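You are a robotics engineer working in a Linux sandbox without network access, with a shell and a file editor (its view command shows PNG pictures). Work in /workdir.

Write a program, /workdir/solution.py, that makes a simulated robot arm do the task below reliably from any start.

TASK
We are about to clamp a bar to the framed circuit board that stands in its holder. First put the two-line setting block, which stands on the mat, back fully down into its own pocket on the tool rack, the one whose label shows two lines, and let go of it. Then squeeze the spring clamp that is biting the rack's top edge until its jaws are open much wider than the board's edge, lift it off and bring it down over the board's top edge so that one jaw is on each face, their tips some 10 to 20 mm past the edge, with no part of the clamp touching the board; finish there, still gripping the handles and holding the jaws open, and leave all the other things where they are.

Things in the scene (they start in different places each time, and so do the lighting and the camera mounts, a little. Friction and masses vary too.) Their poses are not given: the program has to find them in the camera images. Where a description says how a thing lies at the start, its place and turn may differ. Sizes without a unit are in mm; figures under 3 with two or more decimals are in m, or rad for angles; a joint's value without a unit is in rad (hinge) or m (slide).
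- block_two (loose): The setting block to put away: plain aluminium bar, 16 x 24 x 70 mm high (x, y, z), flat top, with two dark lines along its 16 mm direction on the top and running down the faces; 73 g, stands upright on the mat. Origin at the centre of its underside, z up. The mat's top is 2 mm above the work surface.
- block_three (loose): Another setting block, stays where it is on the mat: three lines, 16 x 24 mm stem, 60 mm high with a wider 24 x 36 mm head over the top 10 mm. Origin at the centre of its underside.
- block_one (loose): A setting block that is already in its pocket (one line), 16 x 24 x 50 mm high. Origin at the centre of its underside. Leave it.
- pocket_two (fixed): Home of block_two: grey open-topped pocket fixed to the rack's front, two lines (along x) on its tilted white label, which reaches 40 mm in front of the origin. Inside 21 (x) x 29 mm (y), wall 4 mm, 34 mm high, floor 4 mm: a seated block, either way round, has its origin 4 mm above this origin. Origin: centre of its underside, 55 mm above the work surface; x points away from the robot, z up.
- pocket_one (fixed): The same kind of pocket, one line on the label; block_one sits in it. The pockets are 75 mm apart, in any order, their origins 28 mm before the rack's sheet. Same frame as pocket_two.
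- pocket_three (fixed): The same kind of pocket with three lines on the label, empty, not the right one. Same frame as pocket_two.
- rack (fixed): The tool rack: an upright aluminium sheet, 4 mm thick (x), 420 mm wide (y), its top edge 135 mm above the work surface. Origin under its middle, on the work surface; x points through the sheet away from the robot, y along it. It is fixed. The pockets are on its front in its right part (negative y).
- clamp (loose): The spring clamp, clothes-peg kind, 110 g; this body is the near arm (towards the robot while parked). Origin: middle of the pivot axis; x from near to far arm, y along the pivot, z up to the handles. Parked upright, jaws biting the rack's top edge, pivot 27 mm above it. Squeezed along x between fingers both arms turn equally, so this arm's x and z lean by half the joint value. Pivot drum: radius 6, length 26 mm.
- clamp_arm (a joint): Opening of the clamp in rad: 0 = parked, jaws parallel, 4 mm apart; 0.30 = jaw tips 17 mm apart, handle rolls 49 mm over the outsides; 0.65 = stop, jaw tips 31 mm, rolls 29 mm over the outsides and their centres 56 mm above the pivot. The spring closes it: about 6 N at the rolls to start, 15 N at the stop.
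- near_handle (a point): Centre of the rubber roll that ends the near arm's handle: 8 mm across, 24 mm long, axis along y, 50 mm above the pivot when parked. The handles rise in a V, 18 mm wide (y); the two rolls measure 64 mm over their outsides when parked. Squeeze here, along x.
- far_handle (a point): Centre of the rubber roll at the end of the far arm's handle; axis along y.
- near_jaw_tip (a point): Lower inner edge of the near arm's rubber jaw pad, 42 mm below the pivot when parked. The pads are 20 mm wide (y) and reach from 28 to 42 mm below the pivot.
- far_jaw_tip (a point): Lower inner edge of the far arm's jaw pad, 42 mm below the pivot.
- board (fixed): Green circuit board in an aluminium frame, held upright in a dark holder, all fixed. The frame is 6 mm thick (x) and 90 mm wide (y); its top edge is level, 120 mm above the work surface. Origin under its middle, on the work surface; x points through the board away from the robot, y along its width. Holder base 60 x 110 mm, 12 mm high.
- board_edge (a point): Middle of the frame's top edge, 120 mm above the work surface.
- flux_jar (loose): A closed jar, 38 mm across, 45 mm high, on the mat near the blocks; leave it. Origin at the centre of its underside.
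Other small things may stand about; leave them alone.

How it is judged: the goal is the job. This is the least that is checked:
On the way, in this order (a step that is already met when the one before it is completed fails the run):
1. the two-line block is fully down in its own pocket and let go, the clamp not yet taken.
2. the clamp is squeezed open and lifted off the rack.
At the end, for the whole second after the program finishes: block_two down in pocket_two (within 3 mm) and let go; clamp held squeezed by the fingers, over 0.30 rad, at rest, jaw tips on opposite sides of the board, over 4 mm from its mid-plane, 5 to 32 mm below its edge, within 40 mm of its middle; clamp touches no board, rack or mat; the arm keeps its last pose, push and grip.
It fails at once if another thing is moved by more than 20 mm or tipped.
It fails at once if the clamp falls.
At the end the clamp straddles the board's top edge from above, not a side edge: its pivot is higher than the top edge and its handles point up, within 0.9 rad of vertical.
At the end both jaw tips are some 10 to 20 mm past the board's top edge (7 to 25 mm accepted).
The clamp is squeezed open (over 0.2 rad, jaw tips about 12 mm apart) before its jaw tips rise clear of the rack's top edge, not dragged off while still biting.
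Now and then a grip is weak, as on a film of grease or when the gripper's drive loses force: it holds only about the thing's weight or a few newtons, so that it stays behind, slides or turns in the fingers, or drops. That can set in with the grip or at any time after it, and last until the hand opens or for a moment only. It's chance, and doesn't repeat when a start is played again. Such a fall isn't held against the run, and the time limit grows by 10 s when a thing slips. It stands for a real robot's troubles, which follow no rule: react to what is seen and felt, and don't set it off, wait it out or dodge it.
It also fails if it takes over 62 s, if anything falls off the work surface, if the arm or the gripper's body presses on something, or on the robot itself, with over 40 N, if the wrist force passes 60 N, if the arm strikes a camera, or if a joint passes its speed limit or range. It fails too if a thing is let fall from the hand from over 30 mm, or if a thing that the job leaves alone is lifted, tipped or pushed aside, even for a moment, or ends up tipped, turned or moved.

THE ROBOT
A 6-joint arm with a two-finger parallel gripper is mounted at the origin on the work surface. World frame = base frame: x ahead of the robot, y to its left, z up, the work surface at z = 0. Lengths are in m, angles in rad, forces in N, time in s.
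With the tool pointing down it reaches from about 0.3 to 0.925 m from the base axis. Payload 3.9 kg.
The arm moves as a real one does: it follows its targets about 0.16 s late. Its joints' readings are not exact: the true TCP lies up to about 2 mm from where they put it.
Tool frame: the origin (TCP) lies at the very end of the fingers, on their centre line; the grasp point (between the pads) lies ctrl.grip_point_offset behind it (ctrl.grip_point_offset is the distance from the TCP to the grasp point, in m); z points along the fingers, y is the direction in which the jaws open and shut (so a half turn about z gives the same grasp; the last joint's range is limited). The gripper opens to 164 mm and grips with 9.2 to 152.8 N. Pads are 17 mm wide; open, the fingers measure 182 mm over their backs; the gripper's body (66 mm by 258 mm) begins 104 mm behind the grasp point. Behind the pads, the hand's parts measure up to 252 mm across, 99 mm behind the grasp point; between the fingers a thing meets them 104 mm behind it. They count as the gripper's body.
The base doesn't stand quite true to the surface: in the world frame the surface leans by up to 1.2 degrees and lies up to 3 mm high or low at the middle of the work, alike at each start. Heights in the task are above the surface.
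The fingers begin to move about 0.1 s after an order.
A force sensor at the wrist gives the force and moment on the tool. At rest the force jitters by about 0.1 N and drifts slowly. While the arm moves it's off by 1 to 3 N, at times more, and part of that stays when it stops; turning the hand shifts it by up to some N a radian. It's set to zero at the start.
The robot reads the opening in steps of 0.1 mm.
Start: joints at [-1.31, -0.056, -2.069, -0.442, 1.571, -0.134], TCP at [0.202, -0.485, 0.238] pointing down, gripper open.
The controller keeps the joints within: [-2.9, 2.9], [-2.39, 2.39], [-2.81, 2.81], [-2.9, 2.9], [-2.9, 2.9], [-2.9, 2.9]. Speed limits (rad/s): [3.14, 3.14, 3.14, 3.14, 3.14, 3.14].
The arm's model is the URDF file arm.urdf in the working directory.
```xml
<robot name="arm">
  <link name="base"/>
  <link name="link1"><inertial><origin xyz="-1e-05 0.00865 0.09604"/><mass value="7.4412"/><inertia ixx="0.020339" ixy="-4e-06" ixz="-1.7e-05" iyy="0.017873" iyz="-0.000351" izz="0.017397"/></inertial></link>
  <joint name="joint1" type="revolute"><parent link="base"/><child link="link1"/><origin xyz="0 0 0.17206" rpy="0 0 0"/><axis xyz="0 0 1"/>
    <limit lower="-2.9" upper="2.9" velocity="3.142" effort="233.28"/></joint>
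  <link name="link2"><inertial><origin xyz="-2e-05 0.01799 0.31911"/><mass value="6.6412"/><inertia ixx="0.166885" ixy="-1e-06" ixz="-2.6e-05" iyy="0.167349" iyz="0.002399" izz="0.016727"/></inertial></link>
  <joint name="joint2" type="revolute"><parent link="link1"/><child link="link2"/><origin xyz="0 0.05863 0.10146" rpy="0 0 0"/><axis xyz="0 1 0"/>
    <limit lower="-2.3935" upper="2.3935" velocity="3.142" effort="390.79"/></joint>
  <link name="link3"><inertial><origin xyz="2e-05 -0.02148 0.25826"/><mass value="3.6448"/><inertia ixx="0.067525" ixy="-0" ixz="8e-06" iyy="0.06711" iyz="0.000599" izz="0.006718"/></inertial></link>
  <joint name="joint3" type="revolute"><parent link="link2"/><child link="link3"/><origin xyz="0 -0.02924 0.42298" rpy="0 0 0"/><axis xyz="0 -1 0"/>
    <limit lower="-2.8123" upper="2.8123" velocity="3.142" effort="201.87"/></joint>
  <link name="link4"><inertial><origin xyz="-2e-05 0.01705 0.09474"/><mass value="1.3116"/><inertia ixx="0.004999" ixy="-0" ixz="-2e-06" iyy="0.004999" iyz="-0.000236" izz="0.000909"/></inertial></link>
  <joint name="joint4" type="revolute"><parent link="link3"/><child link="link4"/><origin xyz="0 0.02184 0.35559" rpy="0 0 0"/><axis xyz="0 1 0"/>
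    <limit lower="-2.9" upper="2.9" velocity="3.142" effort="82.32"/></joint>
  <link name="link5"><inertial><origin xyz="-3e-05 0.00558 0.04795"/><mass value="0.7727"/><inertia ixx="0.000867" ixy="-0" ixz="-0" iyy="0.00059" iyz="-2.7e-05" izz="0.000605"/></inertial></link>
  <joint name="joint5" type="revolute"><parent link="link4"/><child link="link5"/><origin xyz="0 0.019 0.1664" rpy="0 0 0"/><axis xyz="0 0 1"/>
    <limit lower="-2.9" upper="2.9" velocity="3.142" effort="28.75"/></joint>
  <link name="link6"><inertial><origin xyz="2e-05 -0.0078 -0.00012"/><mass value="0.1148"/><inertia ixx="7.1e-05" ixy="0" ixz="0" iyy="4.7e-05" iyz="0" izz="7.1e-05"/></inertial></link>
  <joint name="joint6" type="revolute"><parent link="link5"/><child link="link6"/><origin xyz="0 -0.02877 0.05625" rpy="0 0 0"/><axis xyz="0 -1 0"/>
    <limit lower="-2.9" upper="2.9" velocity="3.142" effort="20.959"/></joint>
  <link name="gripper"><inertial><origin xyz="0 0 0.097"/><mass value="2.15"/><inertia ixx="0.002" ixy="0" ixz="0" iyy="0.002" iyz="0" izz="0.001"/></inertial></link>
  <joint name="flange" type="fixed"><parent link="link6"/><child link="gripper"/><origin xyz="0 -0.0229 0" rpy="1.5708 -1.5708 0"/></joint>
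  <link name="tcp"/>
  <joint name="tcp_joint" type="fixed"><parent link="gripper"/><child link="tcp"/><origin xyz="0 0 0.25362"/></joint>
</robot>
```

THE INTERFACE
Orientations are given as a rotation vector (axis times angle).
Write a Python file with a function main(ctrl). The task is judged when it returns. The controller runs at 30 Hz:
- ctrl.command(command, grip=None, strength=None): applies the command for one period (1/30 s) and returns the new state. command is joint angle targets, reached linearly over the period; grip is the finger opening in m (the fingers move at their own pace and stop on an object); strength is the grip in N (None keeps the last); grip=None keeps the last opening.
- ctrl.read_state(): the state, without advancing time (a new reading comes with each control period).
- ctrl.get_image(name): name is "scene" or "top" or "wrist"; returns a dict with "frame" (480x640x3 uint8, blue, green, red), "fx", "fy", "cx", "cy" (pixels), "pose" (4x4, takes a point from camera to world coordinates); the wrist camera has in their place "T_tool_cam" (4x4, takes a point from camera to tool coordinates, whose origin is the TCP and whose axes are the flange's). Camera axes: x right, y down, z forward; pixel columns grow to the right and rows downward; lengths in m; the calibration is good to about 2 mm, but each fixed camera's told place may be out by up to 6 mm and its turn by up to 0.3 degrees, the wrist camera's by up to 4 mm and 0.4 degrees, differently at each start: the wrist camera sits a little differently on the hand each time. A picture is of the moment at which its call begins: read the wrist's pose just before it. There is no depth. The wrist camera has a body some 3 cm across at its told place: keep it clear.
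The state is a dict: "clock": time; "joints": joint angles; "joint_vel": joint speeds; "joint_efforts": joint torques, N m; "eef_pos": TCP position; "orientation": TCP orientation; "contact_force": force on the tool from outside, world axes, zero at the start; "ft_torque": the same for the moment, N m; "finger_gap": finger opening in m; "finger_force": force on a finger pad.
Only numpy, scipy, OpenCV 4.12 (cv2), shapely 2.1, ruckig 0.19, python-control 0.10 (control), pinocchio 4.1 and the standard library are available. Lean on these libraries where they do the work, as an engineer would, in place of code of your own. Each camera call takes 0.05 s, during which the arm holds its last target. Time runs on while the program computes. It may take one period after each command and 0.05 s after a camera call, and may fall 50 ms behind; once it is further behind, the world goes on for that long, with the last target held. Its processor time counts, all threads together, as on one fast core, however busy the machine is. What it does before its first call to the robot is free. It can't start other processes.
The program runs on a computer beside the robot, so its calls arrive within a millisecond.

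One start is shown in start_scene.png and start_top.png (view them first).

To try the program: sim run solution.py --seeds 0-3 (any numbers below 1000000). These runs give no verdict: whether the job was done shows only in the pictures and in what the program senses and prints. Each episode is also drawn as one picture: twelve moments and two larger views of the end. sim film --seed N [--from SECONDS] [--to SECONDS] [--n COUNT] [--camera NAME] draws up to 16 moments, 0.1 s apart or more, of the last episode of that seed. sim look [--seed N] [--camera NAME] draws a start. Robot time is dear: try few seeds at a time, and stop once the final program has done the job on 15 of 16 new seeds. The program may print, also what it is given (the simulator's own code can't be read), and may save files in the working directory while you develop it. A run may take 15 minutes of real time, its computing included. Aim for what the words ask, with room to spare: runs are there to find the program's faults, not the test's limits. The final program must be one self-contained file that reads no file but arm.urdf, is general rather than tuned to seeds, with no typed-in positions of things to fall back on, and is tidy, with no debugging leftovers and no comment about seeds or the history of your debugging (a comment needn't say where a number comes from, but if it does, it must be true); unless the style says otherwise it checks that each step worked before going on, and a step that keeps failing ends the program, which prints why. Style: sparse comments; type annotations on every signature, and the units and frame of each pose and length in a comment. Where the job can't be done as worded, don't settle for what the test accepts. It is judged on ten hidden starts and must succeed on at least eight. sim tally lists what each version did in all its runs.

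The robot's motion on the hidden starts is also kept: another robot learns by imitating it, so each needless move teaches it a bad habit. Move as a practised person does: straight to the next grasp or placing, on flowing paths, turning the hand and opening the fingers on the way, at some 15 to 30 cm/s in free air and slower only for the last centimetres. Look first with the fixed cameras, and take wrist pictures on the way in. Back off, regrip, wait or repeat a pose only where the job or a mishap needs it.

```bash
cd /workdir; ls -la; sim --help; nproc; python3 --version
```

View /workdir/start_scene.png

View /workdir/start_top.png

```text
total 776
drwxr-xr-x  3 agent agent   4096 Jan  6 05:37 .
drwxr-xr-x 23 root  root    4096 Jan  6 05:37 ..
-rw-r--r--  1 agent agent   3058 Jan  1  1970 arm.urdf
drwxr-xr-x  2 agent agent   4096 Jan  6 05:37 pics
-rw-r--r--  1 agent agent 392567 Jan  1  1970 start_scene.png
-rw-r--r--  1 agent agent 381862 Jan  1  1970 start_top.png
usage: sim [-h] {run,look,film,tally} ...

positional arguments:
  {run,look,film,tally}

options:
  -h, --help            show this help message and exit
4
Python 3.13.15
```

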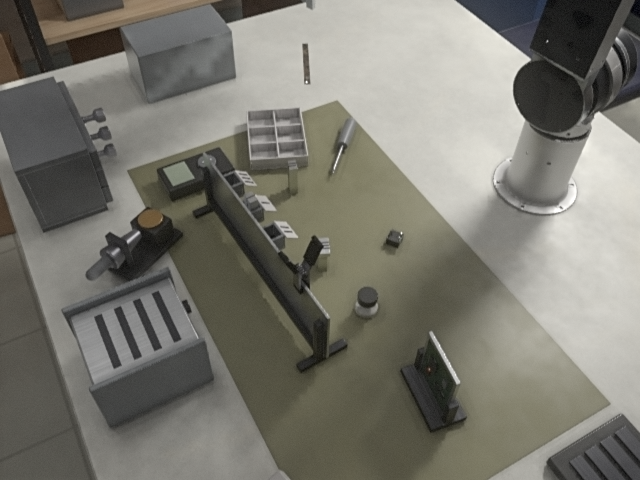

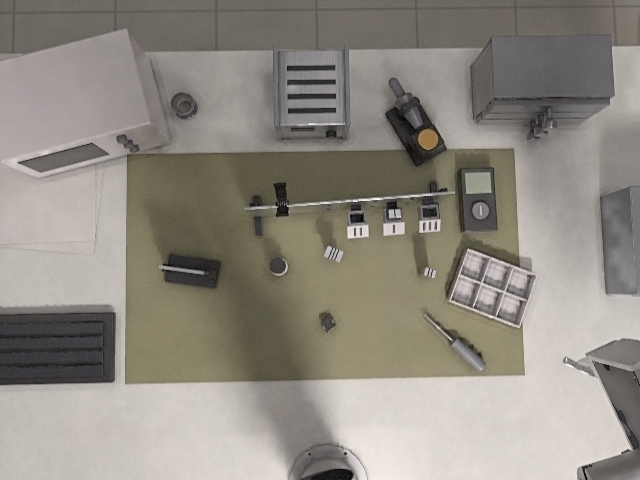

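```bash
cd /workdir; sim run --help; sim look --help; sim film --help; sim tally --help; ls pics; python3 -c "import cv2,scipy,matplotlib; print(1)"; pip list 2>/dev/null
```

```text
usage: sim run [-h] [--seeds SEEDS] [--film] program

positional arguments:
  program

options:
  -h, --help     show this help message and exit
  --seeds SEEDS
  --film
usage: sim look [-h] [--seed SEED] [--camera CAMERA]

options:
  -h, --help       show this help message and exit
  --seed SEED
  --camera CAMERA
usage: sim film [-h] [--seed SEED] [--from START] [--to STOP] [--n N]
                [--camera CAMERA]

options:
  -h, --help       show this help message and exit
  --seed SEED
  --from START
  --to STOP
  --n N
  --camera CAMERA
usage: sim tally [-h] [program]

positional arguments:
  program

options:
  -h, --help  show this help message and exit
1
```

```bash
cd /workdir; mkdir -p dev data; cat > dev/cap.py <<'E'
import pickle, numpy as np, os, time
def main(ctrl):
    s=ctrl.read_state()
    d={n:ctrl.get_image(n) for n in ("scene","top","wrist")}
    d['state']=s
    n=len([f for f in os.listdir('data') if f.startswith('start')])
    pickle.dump(d,open(f'data/start_{os.getpid()}_{time.time():.0f}.pkl','wb'))
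    print(s, ctrl.grip_point_offset, [a for a in dir(ctrl) if not a.startswith('_')])
    for n in ("scene","top","wrist"):
        print(n,{k:v for k,v in d[n].items() if k!='frame'})
E
time sim run dev/cap.py --seeds 0-1; ls data pics
```

```text
seed 0: ran (1.45 s)
  peaks (forces smoothed over 0.04 s; joint_speed as a share of its limit): {'wrist_N': 0.04, 'joint_speed': 0.0}
  printed:
    {'clock': 0.0, 'joints': array([-1.31020862, -0.05623391, -2.06894789, -0.44136999,  1.57079836,
           -0.13421832]), 'joint_vel': array([ 0.00081651, -0.00094357, -0.00076556, -0.00035566, -0.0012709 ,
           -0.0003877 ]), 'joint_efforts': array([ 1.45893471e-01, -3.10582903e+01,  3.33522088e+01, -7.85426617e+00,
            7.55154686e-03,  8.13329043e-03]), 'eef_pos': array([ 0.20187258, -0.48448372,  0.23834302]), 'orientation': array([-2.61367353e+00,  1.74242089e+00,  6.43306934e-04]), 'contact_force': array([0., 0., 0.]), 'ft_torque': array([-3.78508045e-05, -5.32572912e-04,  3.22158893e-04]), 'finger_force': 0.0, 'finger_gap': 0.164132} 0.0115 ['Unreachable', 'command', 'get_image', 'grip_point_offset', 'read_state']
    scene {'fx': 643.6156087009099, 'fy': 643.6156087009099, 'cx': 324.5241924431927, 'cy': 231.14521599939675, 'pose': array([[-0.88685037,  0.34656052, -0.30560143,  0.82689925],
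           [ 0.46174513,  0.68900977, -0.55862059,  0.61413842],
           [ 0.01696653, -0.63652285, -0.7710712 ,  0.94519691],
           [ 0.        ,  0.        ,  0.        ,  1.        ]])}
    top {'fx': 593.3133826254897, 'fy': 593.3133826254897, 'cx': 323.4831842038284, 'cy': 238.10818102772456, 'pose': array([[-0.00734156, -0.99508936,  0.098708  ,  0.40843967],
           [-0.99997066,  0.00752169,  0.00145289,  0.00835679],
           [-0.00218821, -0.09869443, -0.99511538,  1.27747251],
           [ 0.        ,  0.        ,  0.        ,  1.        ]])}
    wrist {'fx': 383.81763544046163, 'fy': 383.81763544046163, 'cx': 318.63230258707716, 'cy': 240.69960830483552, 'T_tool_cam': array([[-2.66752116e-04, -9.78932862e-01, -2.04182222e-01,
             7.03499644e-02],
           [ 9.99999464e-01, -5.69517098e-05, -1.03339101e-03,
             9.67820119e-03],
           [ 9.99991894e-04, -2.04182388e-01,  9.78932353e-01,
            -2.33812635e-01],
           [ 0.00000000e+00,  0.00000000e+00,  0.00000000e+00,
             1.00000000e+00]])}
seed 1: ran (1.45 s)
  peaks (forces smoothed over 0.04 s; joint_speed as a share of its limit): {'wrist_N': 0.04, 'joint_speed': 0.0}
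  printed:
    {'clock': 0.0, 'joints': array([-1.31020001, -0.05622602, -2.0689599 , -0.44137857,  1.57080079,
           -0.13419554]), 'joint_vel': array([-3.80298797e-04, -9.99031860e-05, -5.10298909e-04,  2.92606360e-04,
            2.05944352e-03,  1.12239830e-03]), 'joint_efforts': array([ 1.50320295e-01, -3.10850593e+01,  3.33623124e+01, -7.85123456e+00,
            3.01096578e-02,  1.89777990e-02]), 'eef_pos': array([ 0.20187666, -0.48447874,  0.23833429]), 'orientation': array([-2.61365343e+00,  1.74243424e+00,  6.54143184e-04]), 'contact_force': array([0., 0., 0.]), 'ft_torque': array([0.00617282, 0.00411498, 0.00232599]), 'finger_force': 0.0, 'finger_gap': 0.164132} 0.0115 ['Unreachable', 'command', 'get_image', 'grip_point_offset', 'read_state']
    scene {'fx': 643.6156087009099, 'fy': 643.6156087009099, 'cx': 324.5241924431927, 'cy': 231.14521599939675, 'pose': array([[-0.87491851,  0.36559897, -0.31757676,  0.82937551],
           [ 0.48407126,  0.67904097, -0.5518862 ,  0.59288751],
           [ 0.0138786 , -0.63658523, -0.77108147,  0.90671019],
           [ 0.        ,  0.        ,  0.        ,  1.        ]])}
    top {'fx': 593.3133826254897, 'fy': 593.3133826254897, 'cx': 323.4831842038284, 'cy': 238.10818102772456, 'pose': array([[-0.02010793, -0.99394033,  0.10806616,  0.39110822],
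           [-0.99977218,  0.02076362,  0.00494561,  0.01883969],
           [-0.00715949, -0.1079421 , -0.9941314 ,  1.29872027],
           [ 0.        ,  0.        ,  0.        ,  1.        ]])}
    wrist {'fx': 383.81763544046163, 'fy': 383.81763544046163, 'cx': 318.63230258707716, 'cy': 240.69960830483552, 'T_tool_cam': array([[-2.66752116e-04, -9.78932862e-01, -2.04182222e-01,
             7.03498516e-02],
           [ 9.99999464e-01, -5.69517098e-05, -1.03339101e-03,
             9.67905305e-03],
           [ 9.99991894e-04, -2.04182388e-01,  9.78932353e-01,
            -2.33813180e-01],
           [ 0.00000000e+00,  0.00000000e+00,  0.00000000e+00,
             1.00000000e+00]])}
2 run
data:
start_973_1799213882.pkl
start_974_1799213882.pkl

pics:

real	0m4.386s
user	0m0.037s
sys	0m0.015s
```

```bash
cd /workdir; rm data/*; cat > dev/cap.py <<'E'
import pickle, numpy as np, os, time
def main(ctrl):
    s=ctrl.read_state()
    d={n:ctrl.get_image(n) for n in ("scene","top","wrist")}
    d['state']=s
    fn=f'data/start_{os.getpid()}.pkl'
    pickle.dump(d,open(fn,'wb'))
    print(fn)
E
sim run dev/cap.py --seeds 0-11 > /tmp/o; python3 - <<'E'
import re,os,pickle,cv2,numpy as np
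t=open('/tmp/o').read()
for s,f in re.findall(r'seed (\d+):.*?(data/start_\d+.pkl)',t,re.S): os.rename(f,f'data/s{s}.pkl')
D=[pickle.load(open(f'data/s{i}.pkl','rb')) for i in range(12)]
for k in range(2):
  cv2.imwrite(f'/tmp/top{k}.png',np.vstack([np.hstack([cv2.resize(D[6*k+2*r+c]['top']['frame'][120:400,100:560],None,fx=2,fy=2,interpolation=cv2.INTER_CUBIC) for c in range(2)]) for r in range(3)]))
cv2.imwrite(f'/tmp/sc.png',np.vstack([np.hstack([D[3*r+c]['scene']['frame'] for c in range(3)]) for r in range(3)]))
cv2.imwrite('/tmp/w.png',D[0]['wrist']['frame'])
E
sim tally
```

View /tmp/top0.png

View /tmp/top1.png

View /tmp/sc.png

View /tmp/w.png

```text
version 1, dev/cap.py: 2 runs, on seeds 0-1; peak wrist force 0 N, highest fall 0 mm, largest shift of a thing to be left alone 0 mm
version 2, dev/cap.py: 12 runs, on seeds 0-11; peak wrist force 0 N, highest fall 0 mm, largest shift of a thing to be left alone 0 mm
The program as it stands hasn't run.
```

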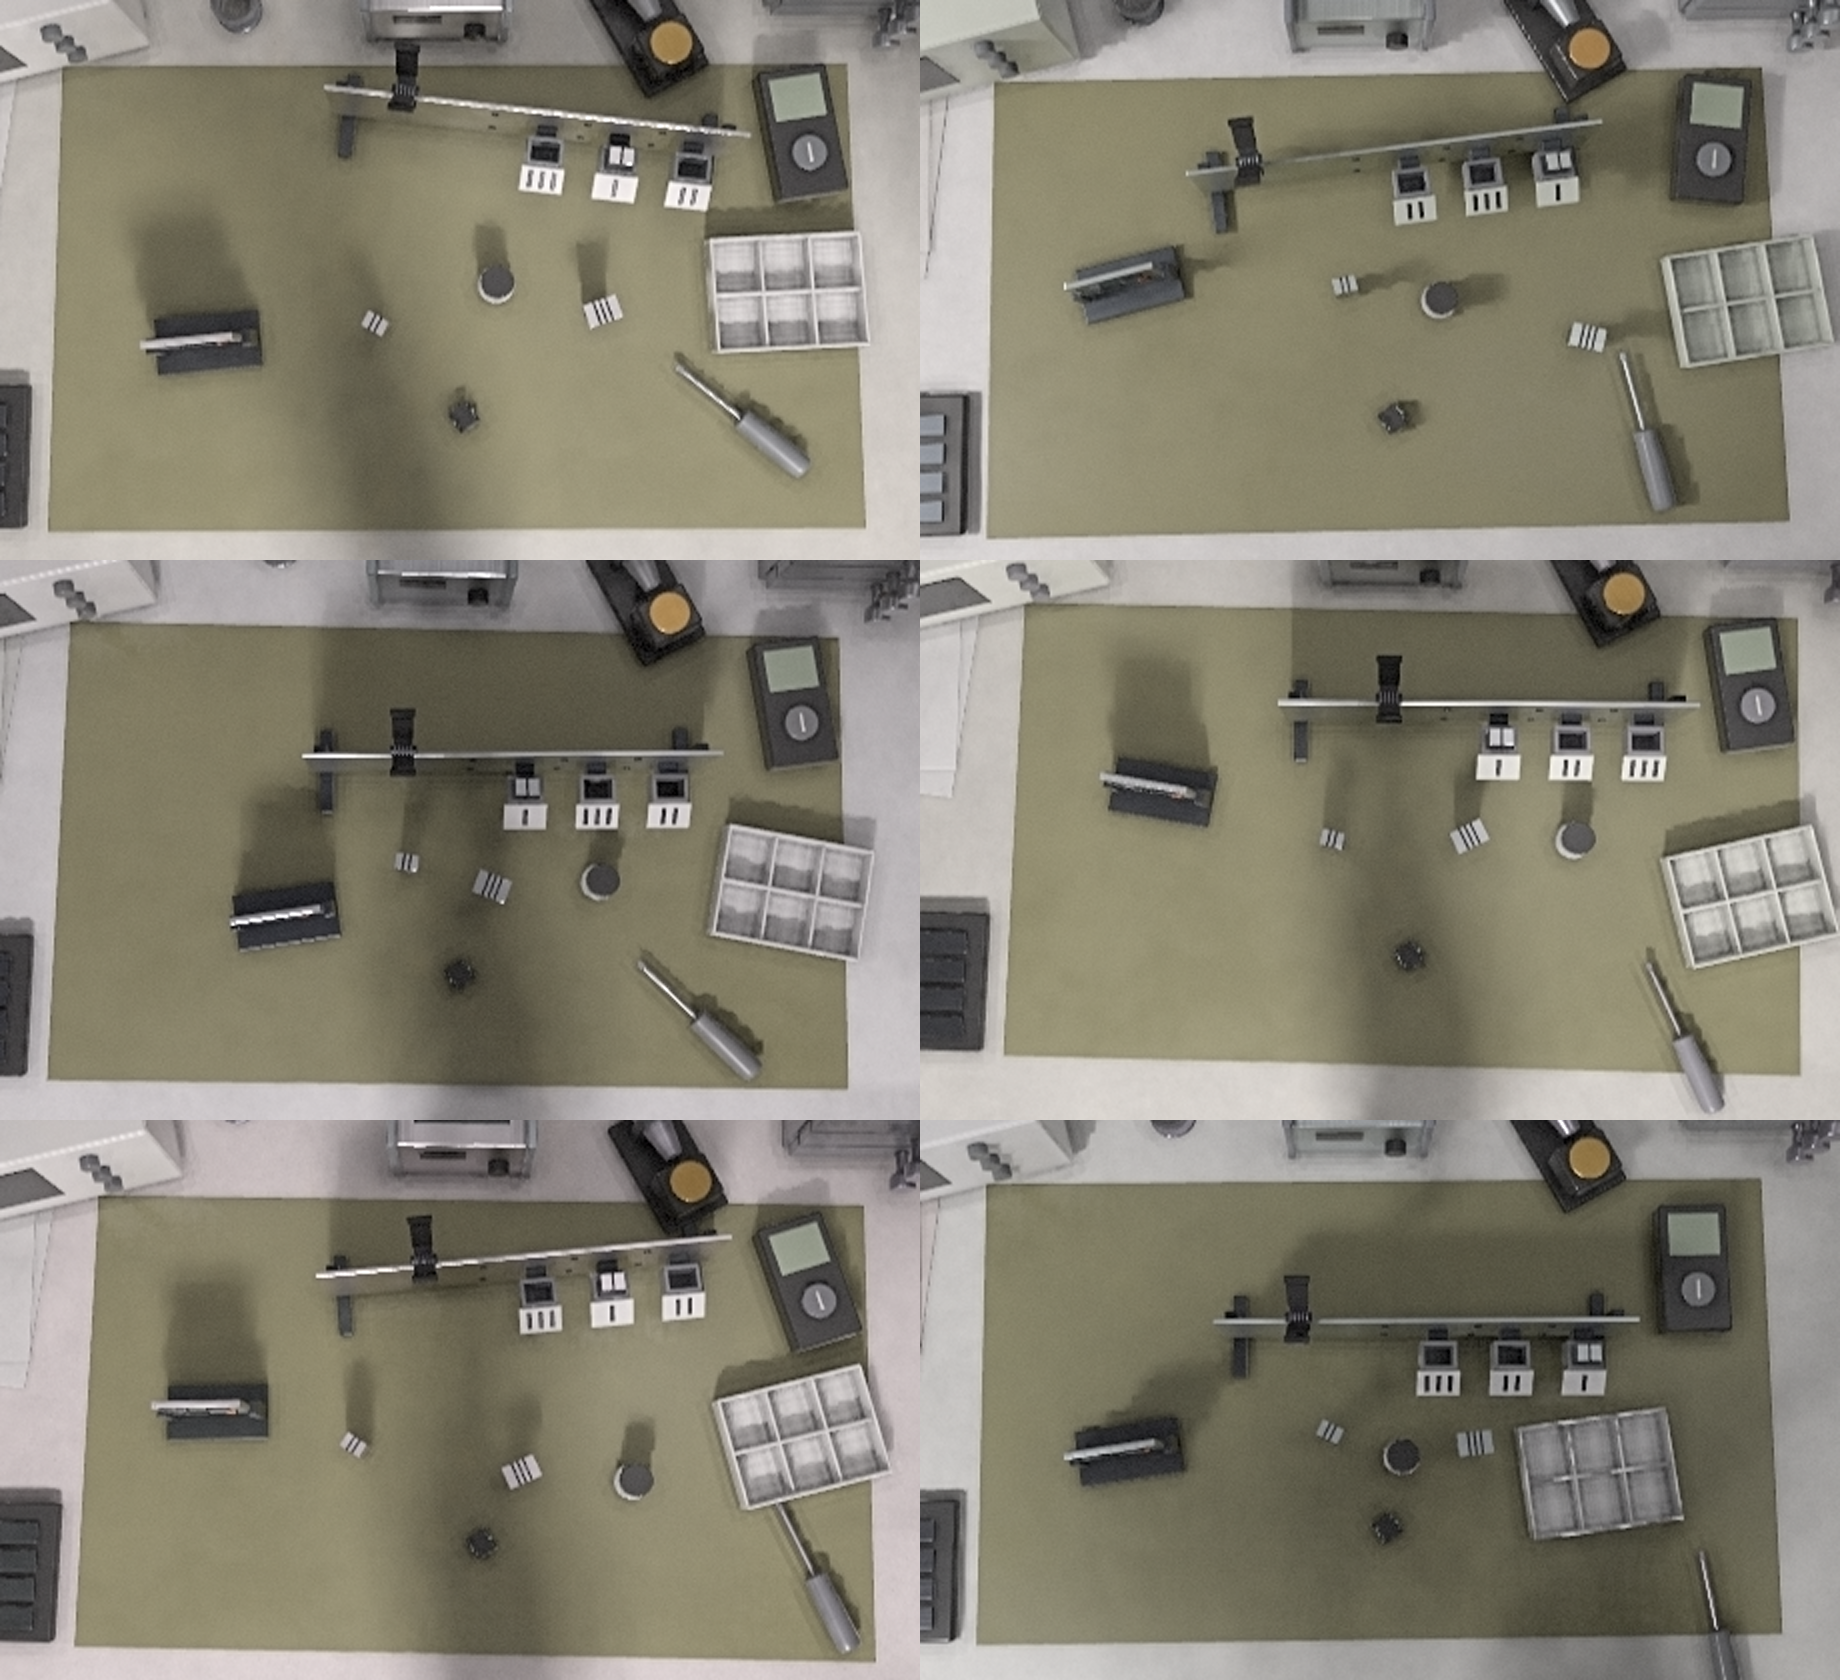

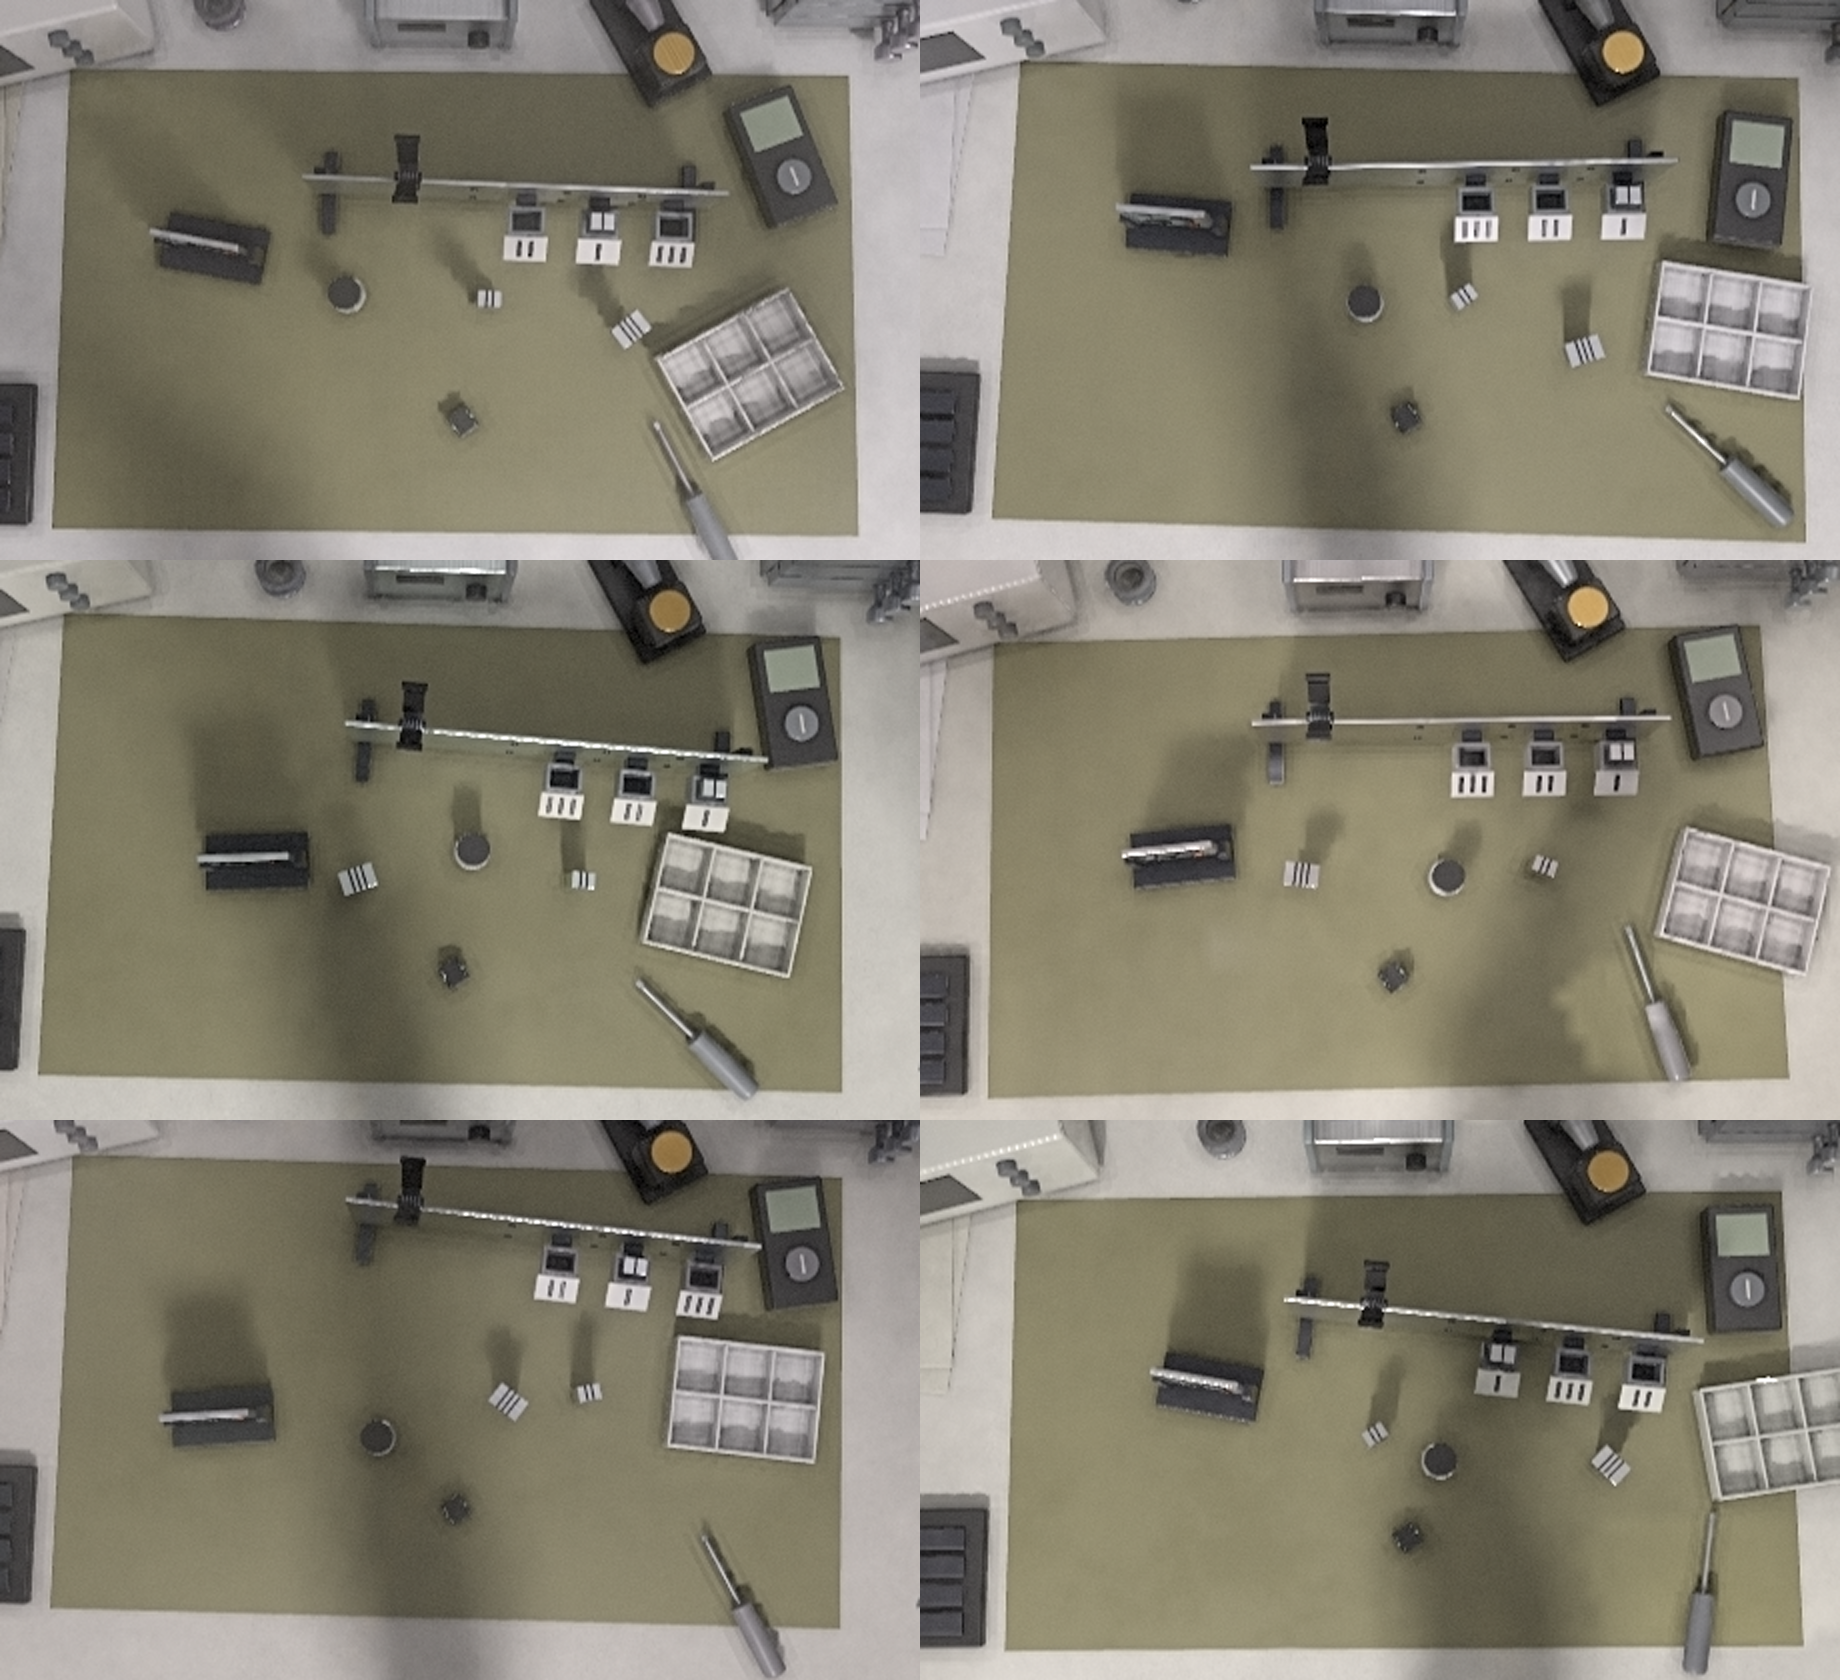

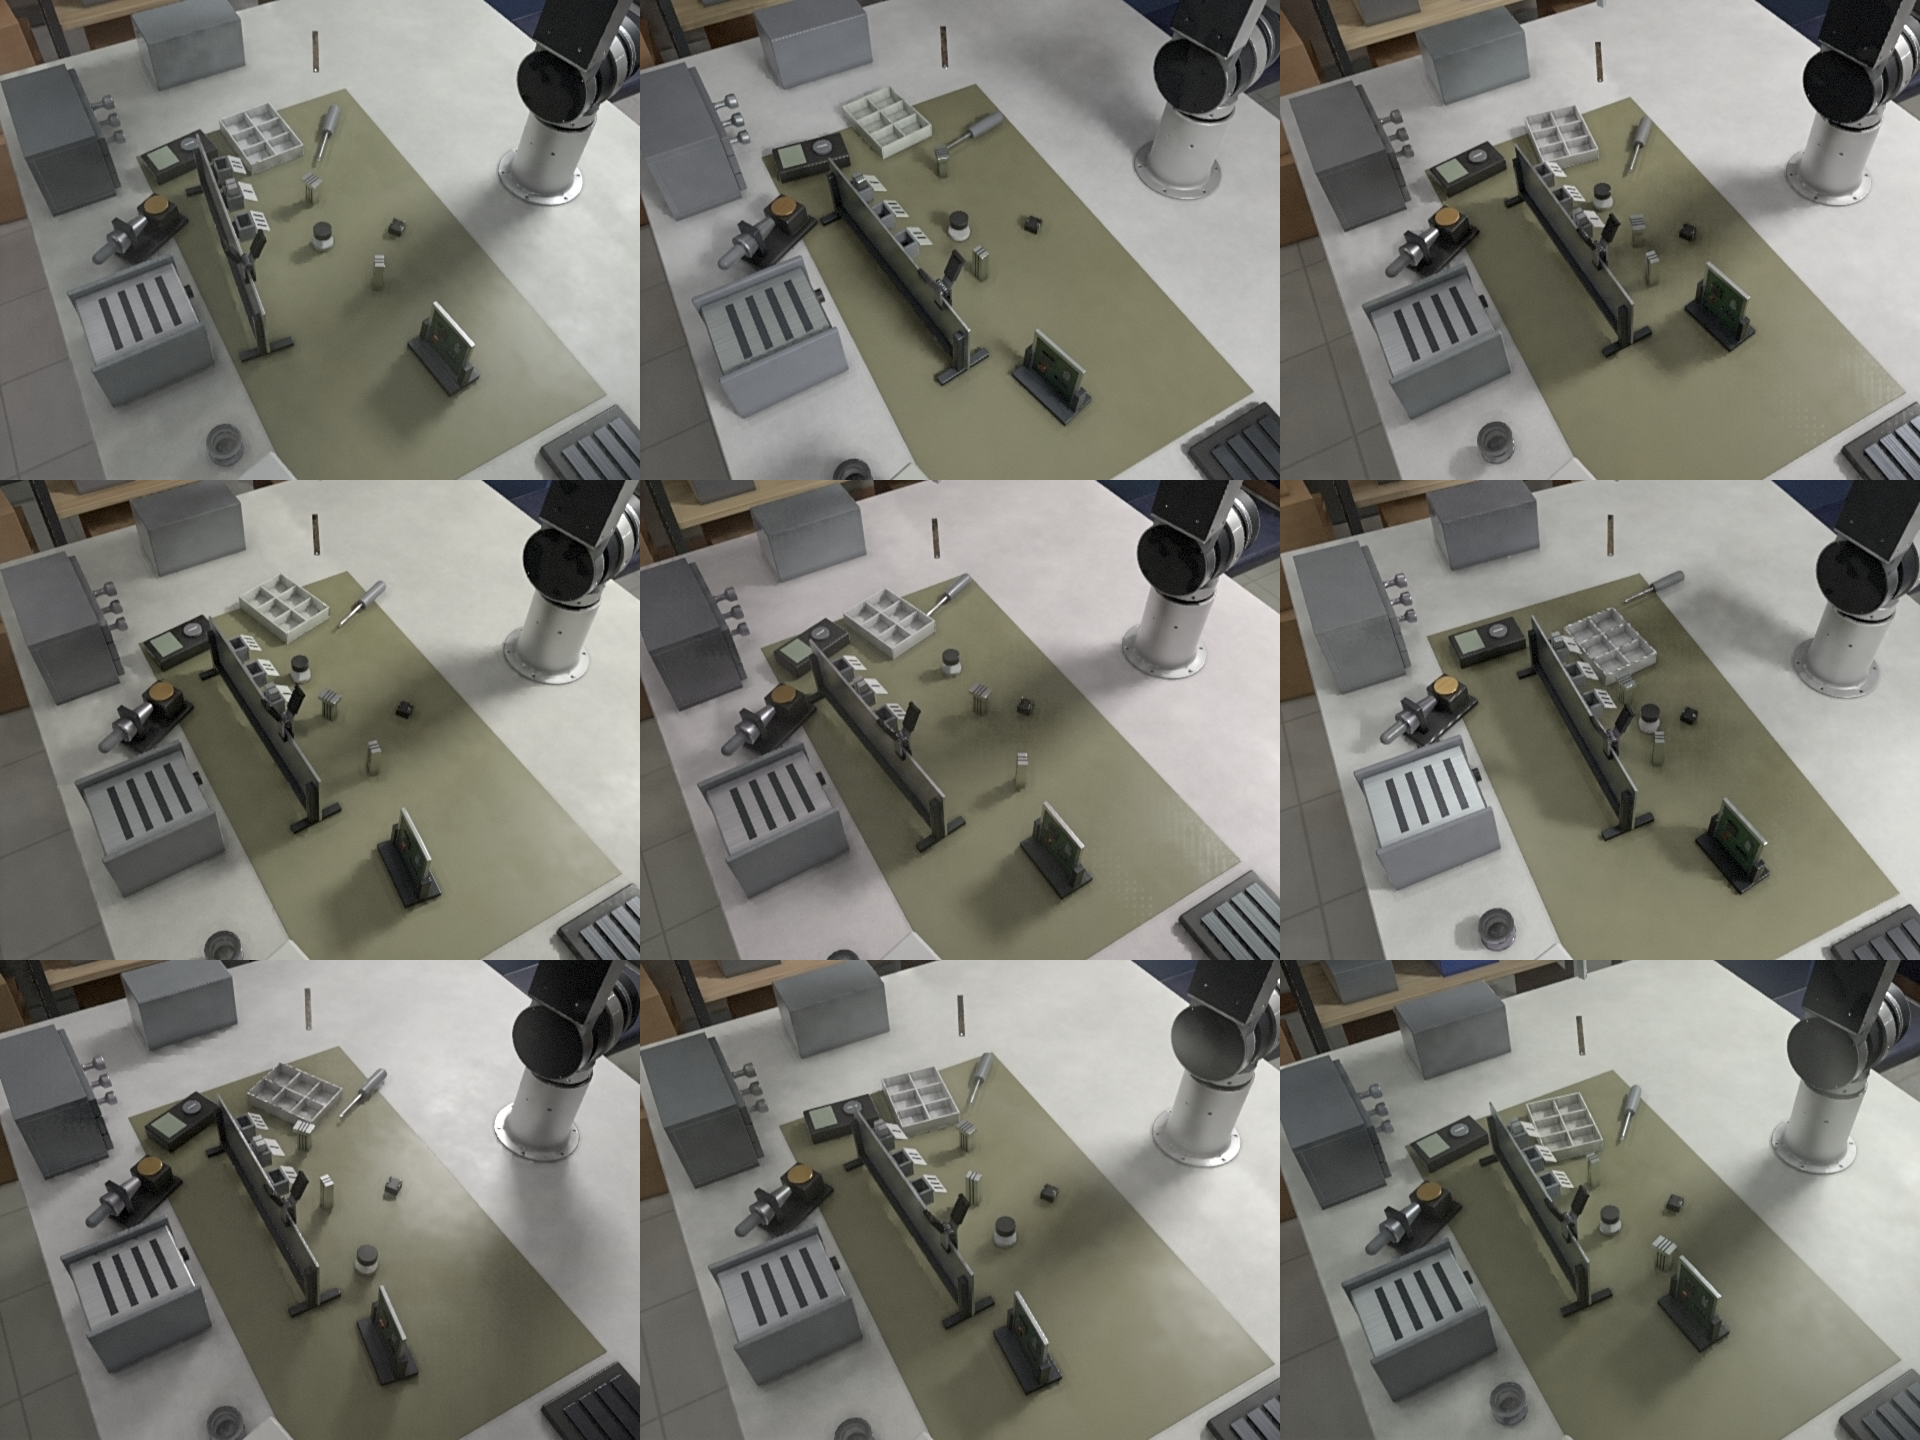

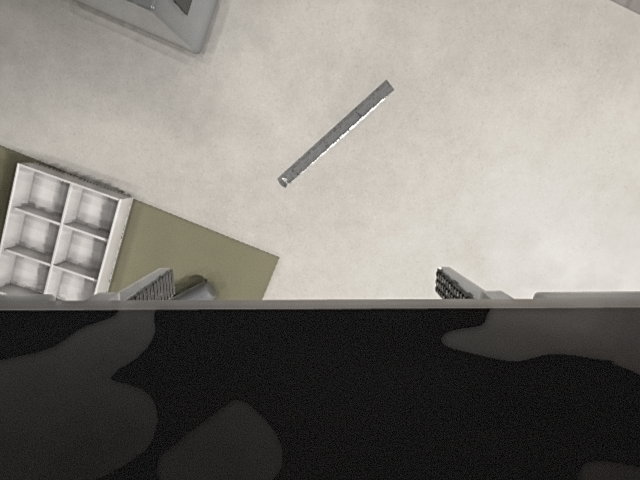

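```bash
cd /workdir; cat > dev/u.py <<'E'
import pickle,cv2,numpy as np
def load(i): return pickle.load(open(f'/workdir/data/s{i}.pkl','rb'))
def rect(im,T,z,x0,x1,y0,y1,res):
    K=np.array([[im['fx'],0,im['cx']],[0,im['fy'],im['cy']],[0,0,1]])
    P=K@np.linalg.inv(T)[:3]
    A=np.array([[0,-res,x1],[-res,0,y1],[0,0,z],[0,0,1]])
    return cv2.warpPerspective(im['frame'],P@A,(int((y1-y0)/res),int((x1-x0)/res)),flags=cv2.INTER_CUBIC|cv2.WARP_INVERSE_MAP)
E
python3 - <<'E'
import sys; sys.path.insert(0,'dev')
from u import *
o=[]
for i in (0,1):
    d=load(i); o.append(rect(d['top'],d['top']['pose'],0.09,0.42,0.78,-0.35,0.42,0.0005))
cv2.imwrite('/tmp/a.png',np.vstack(o))
E
```

View /tmp/a.png

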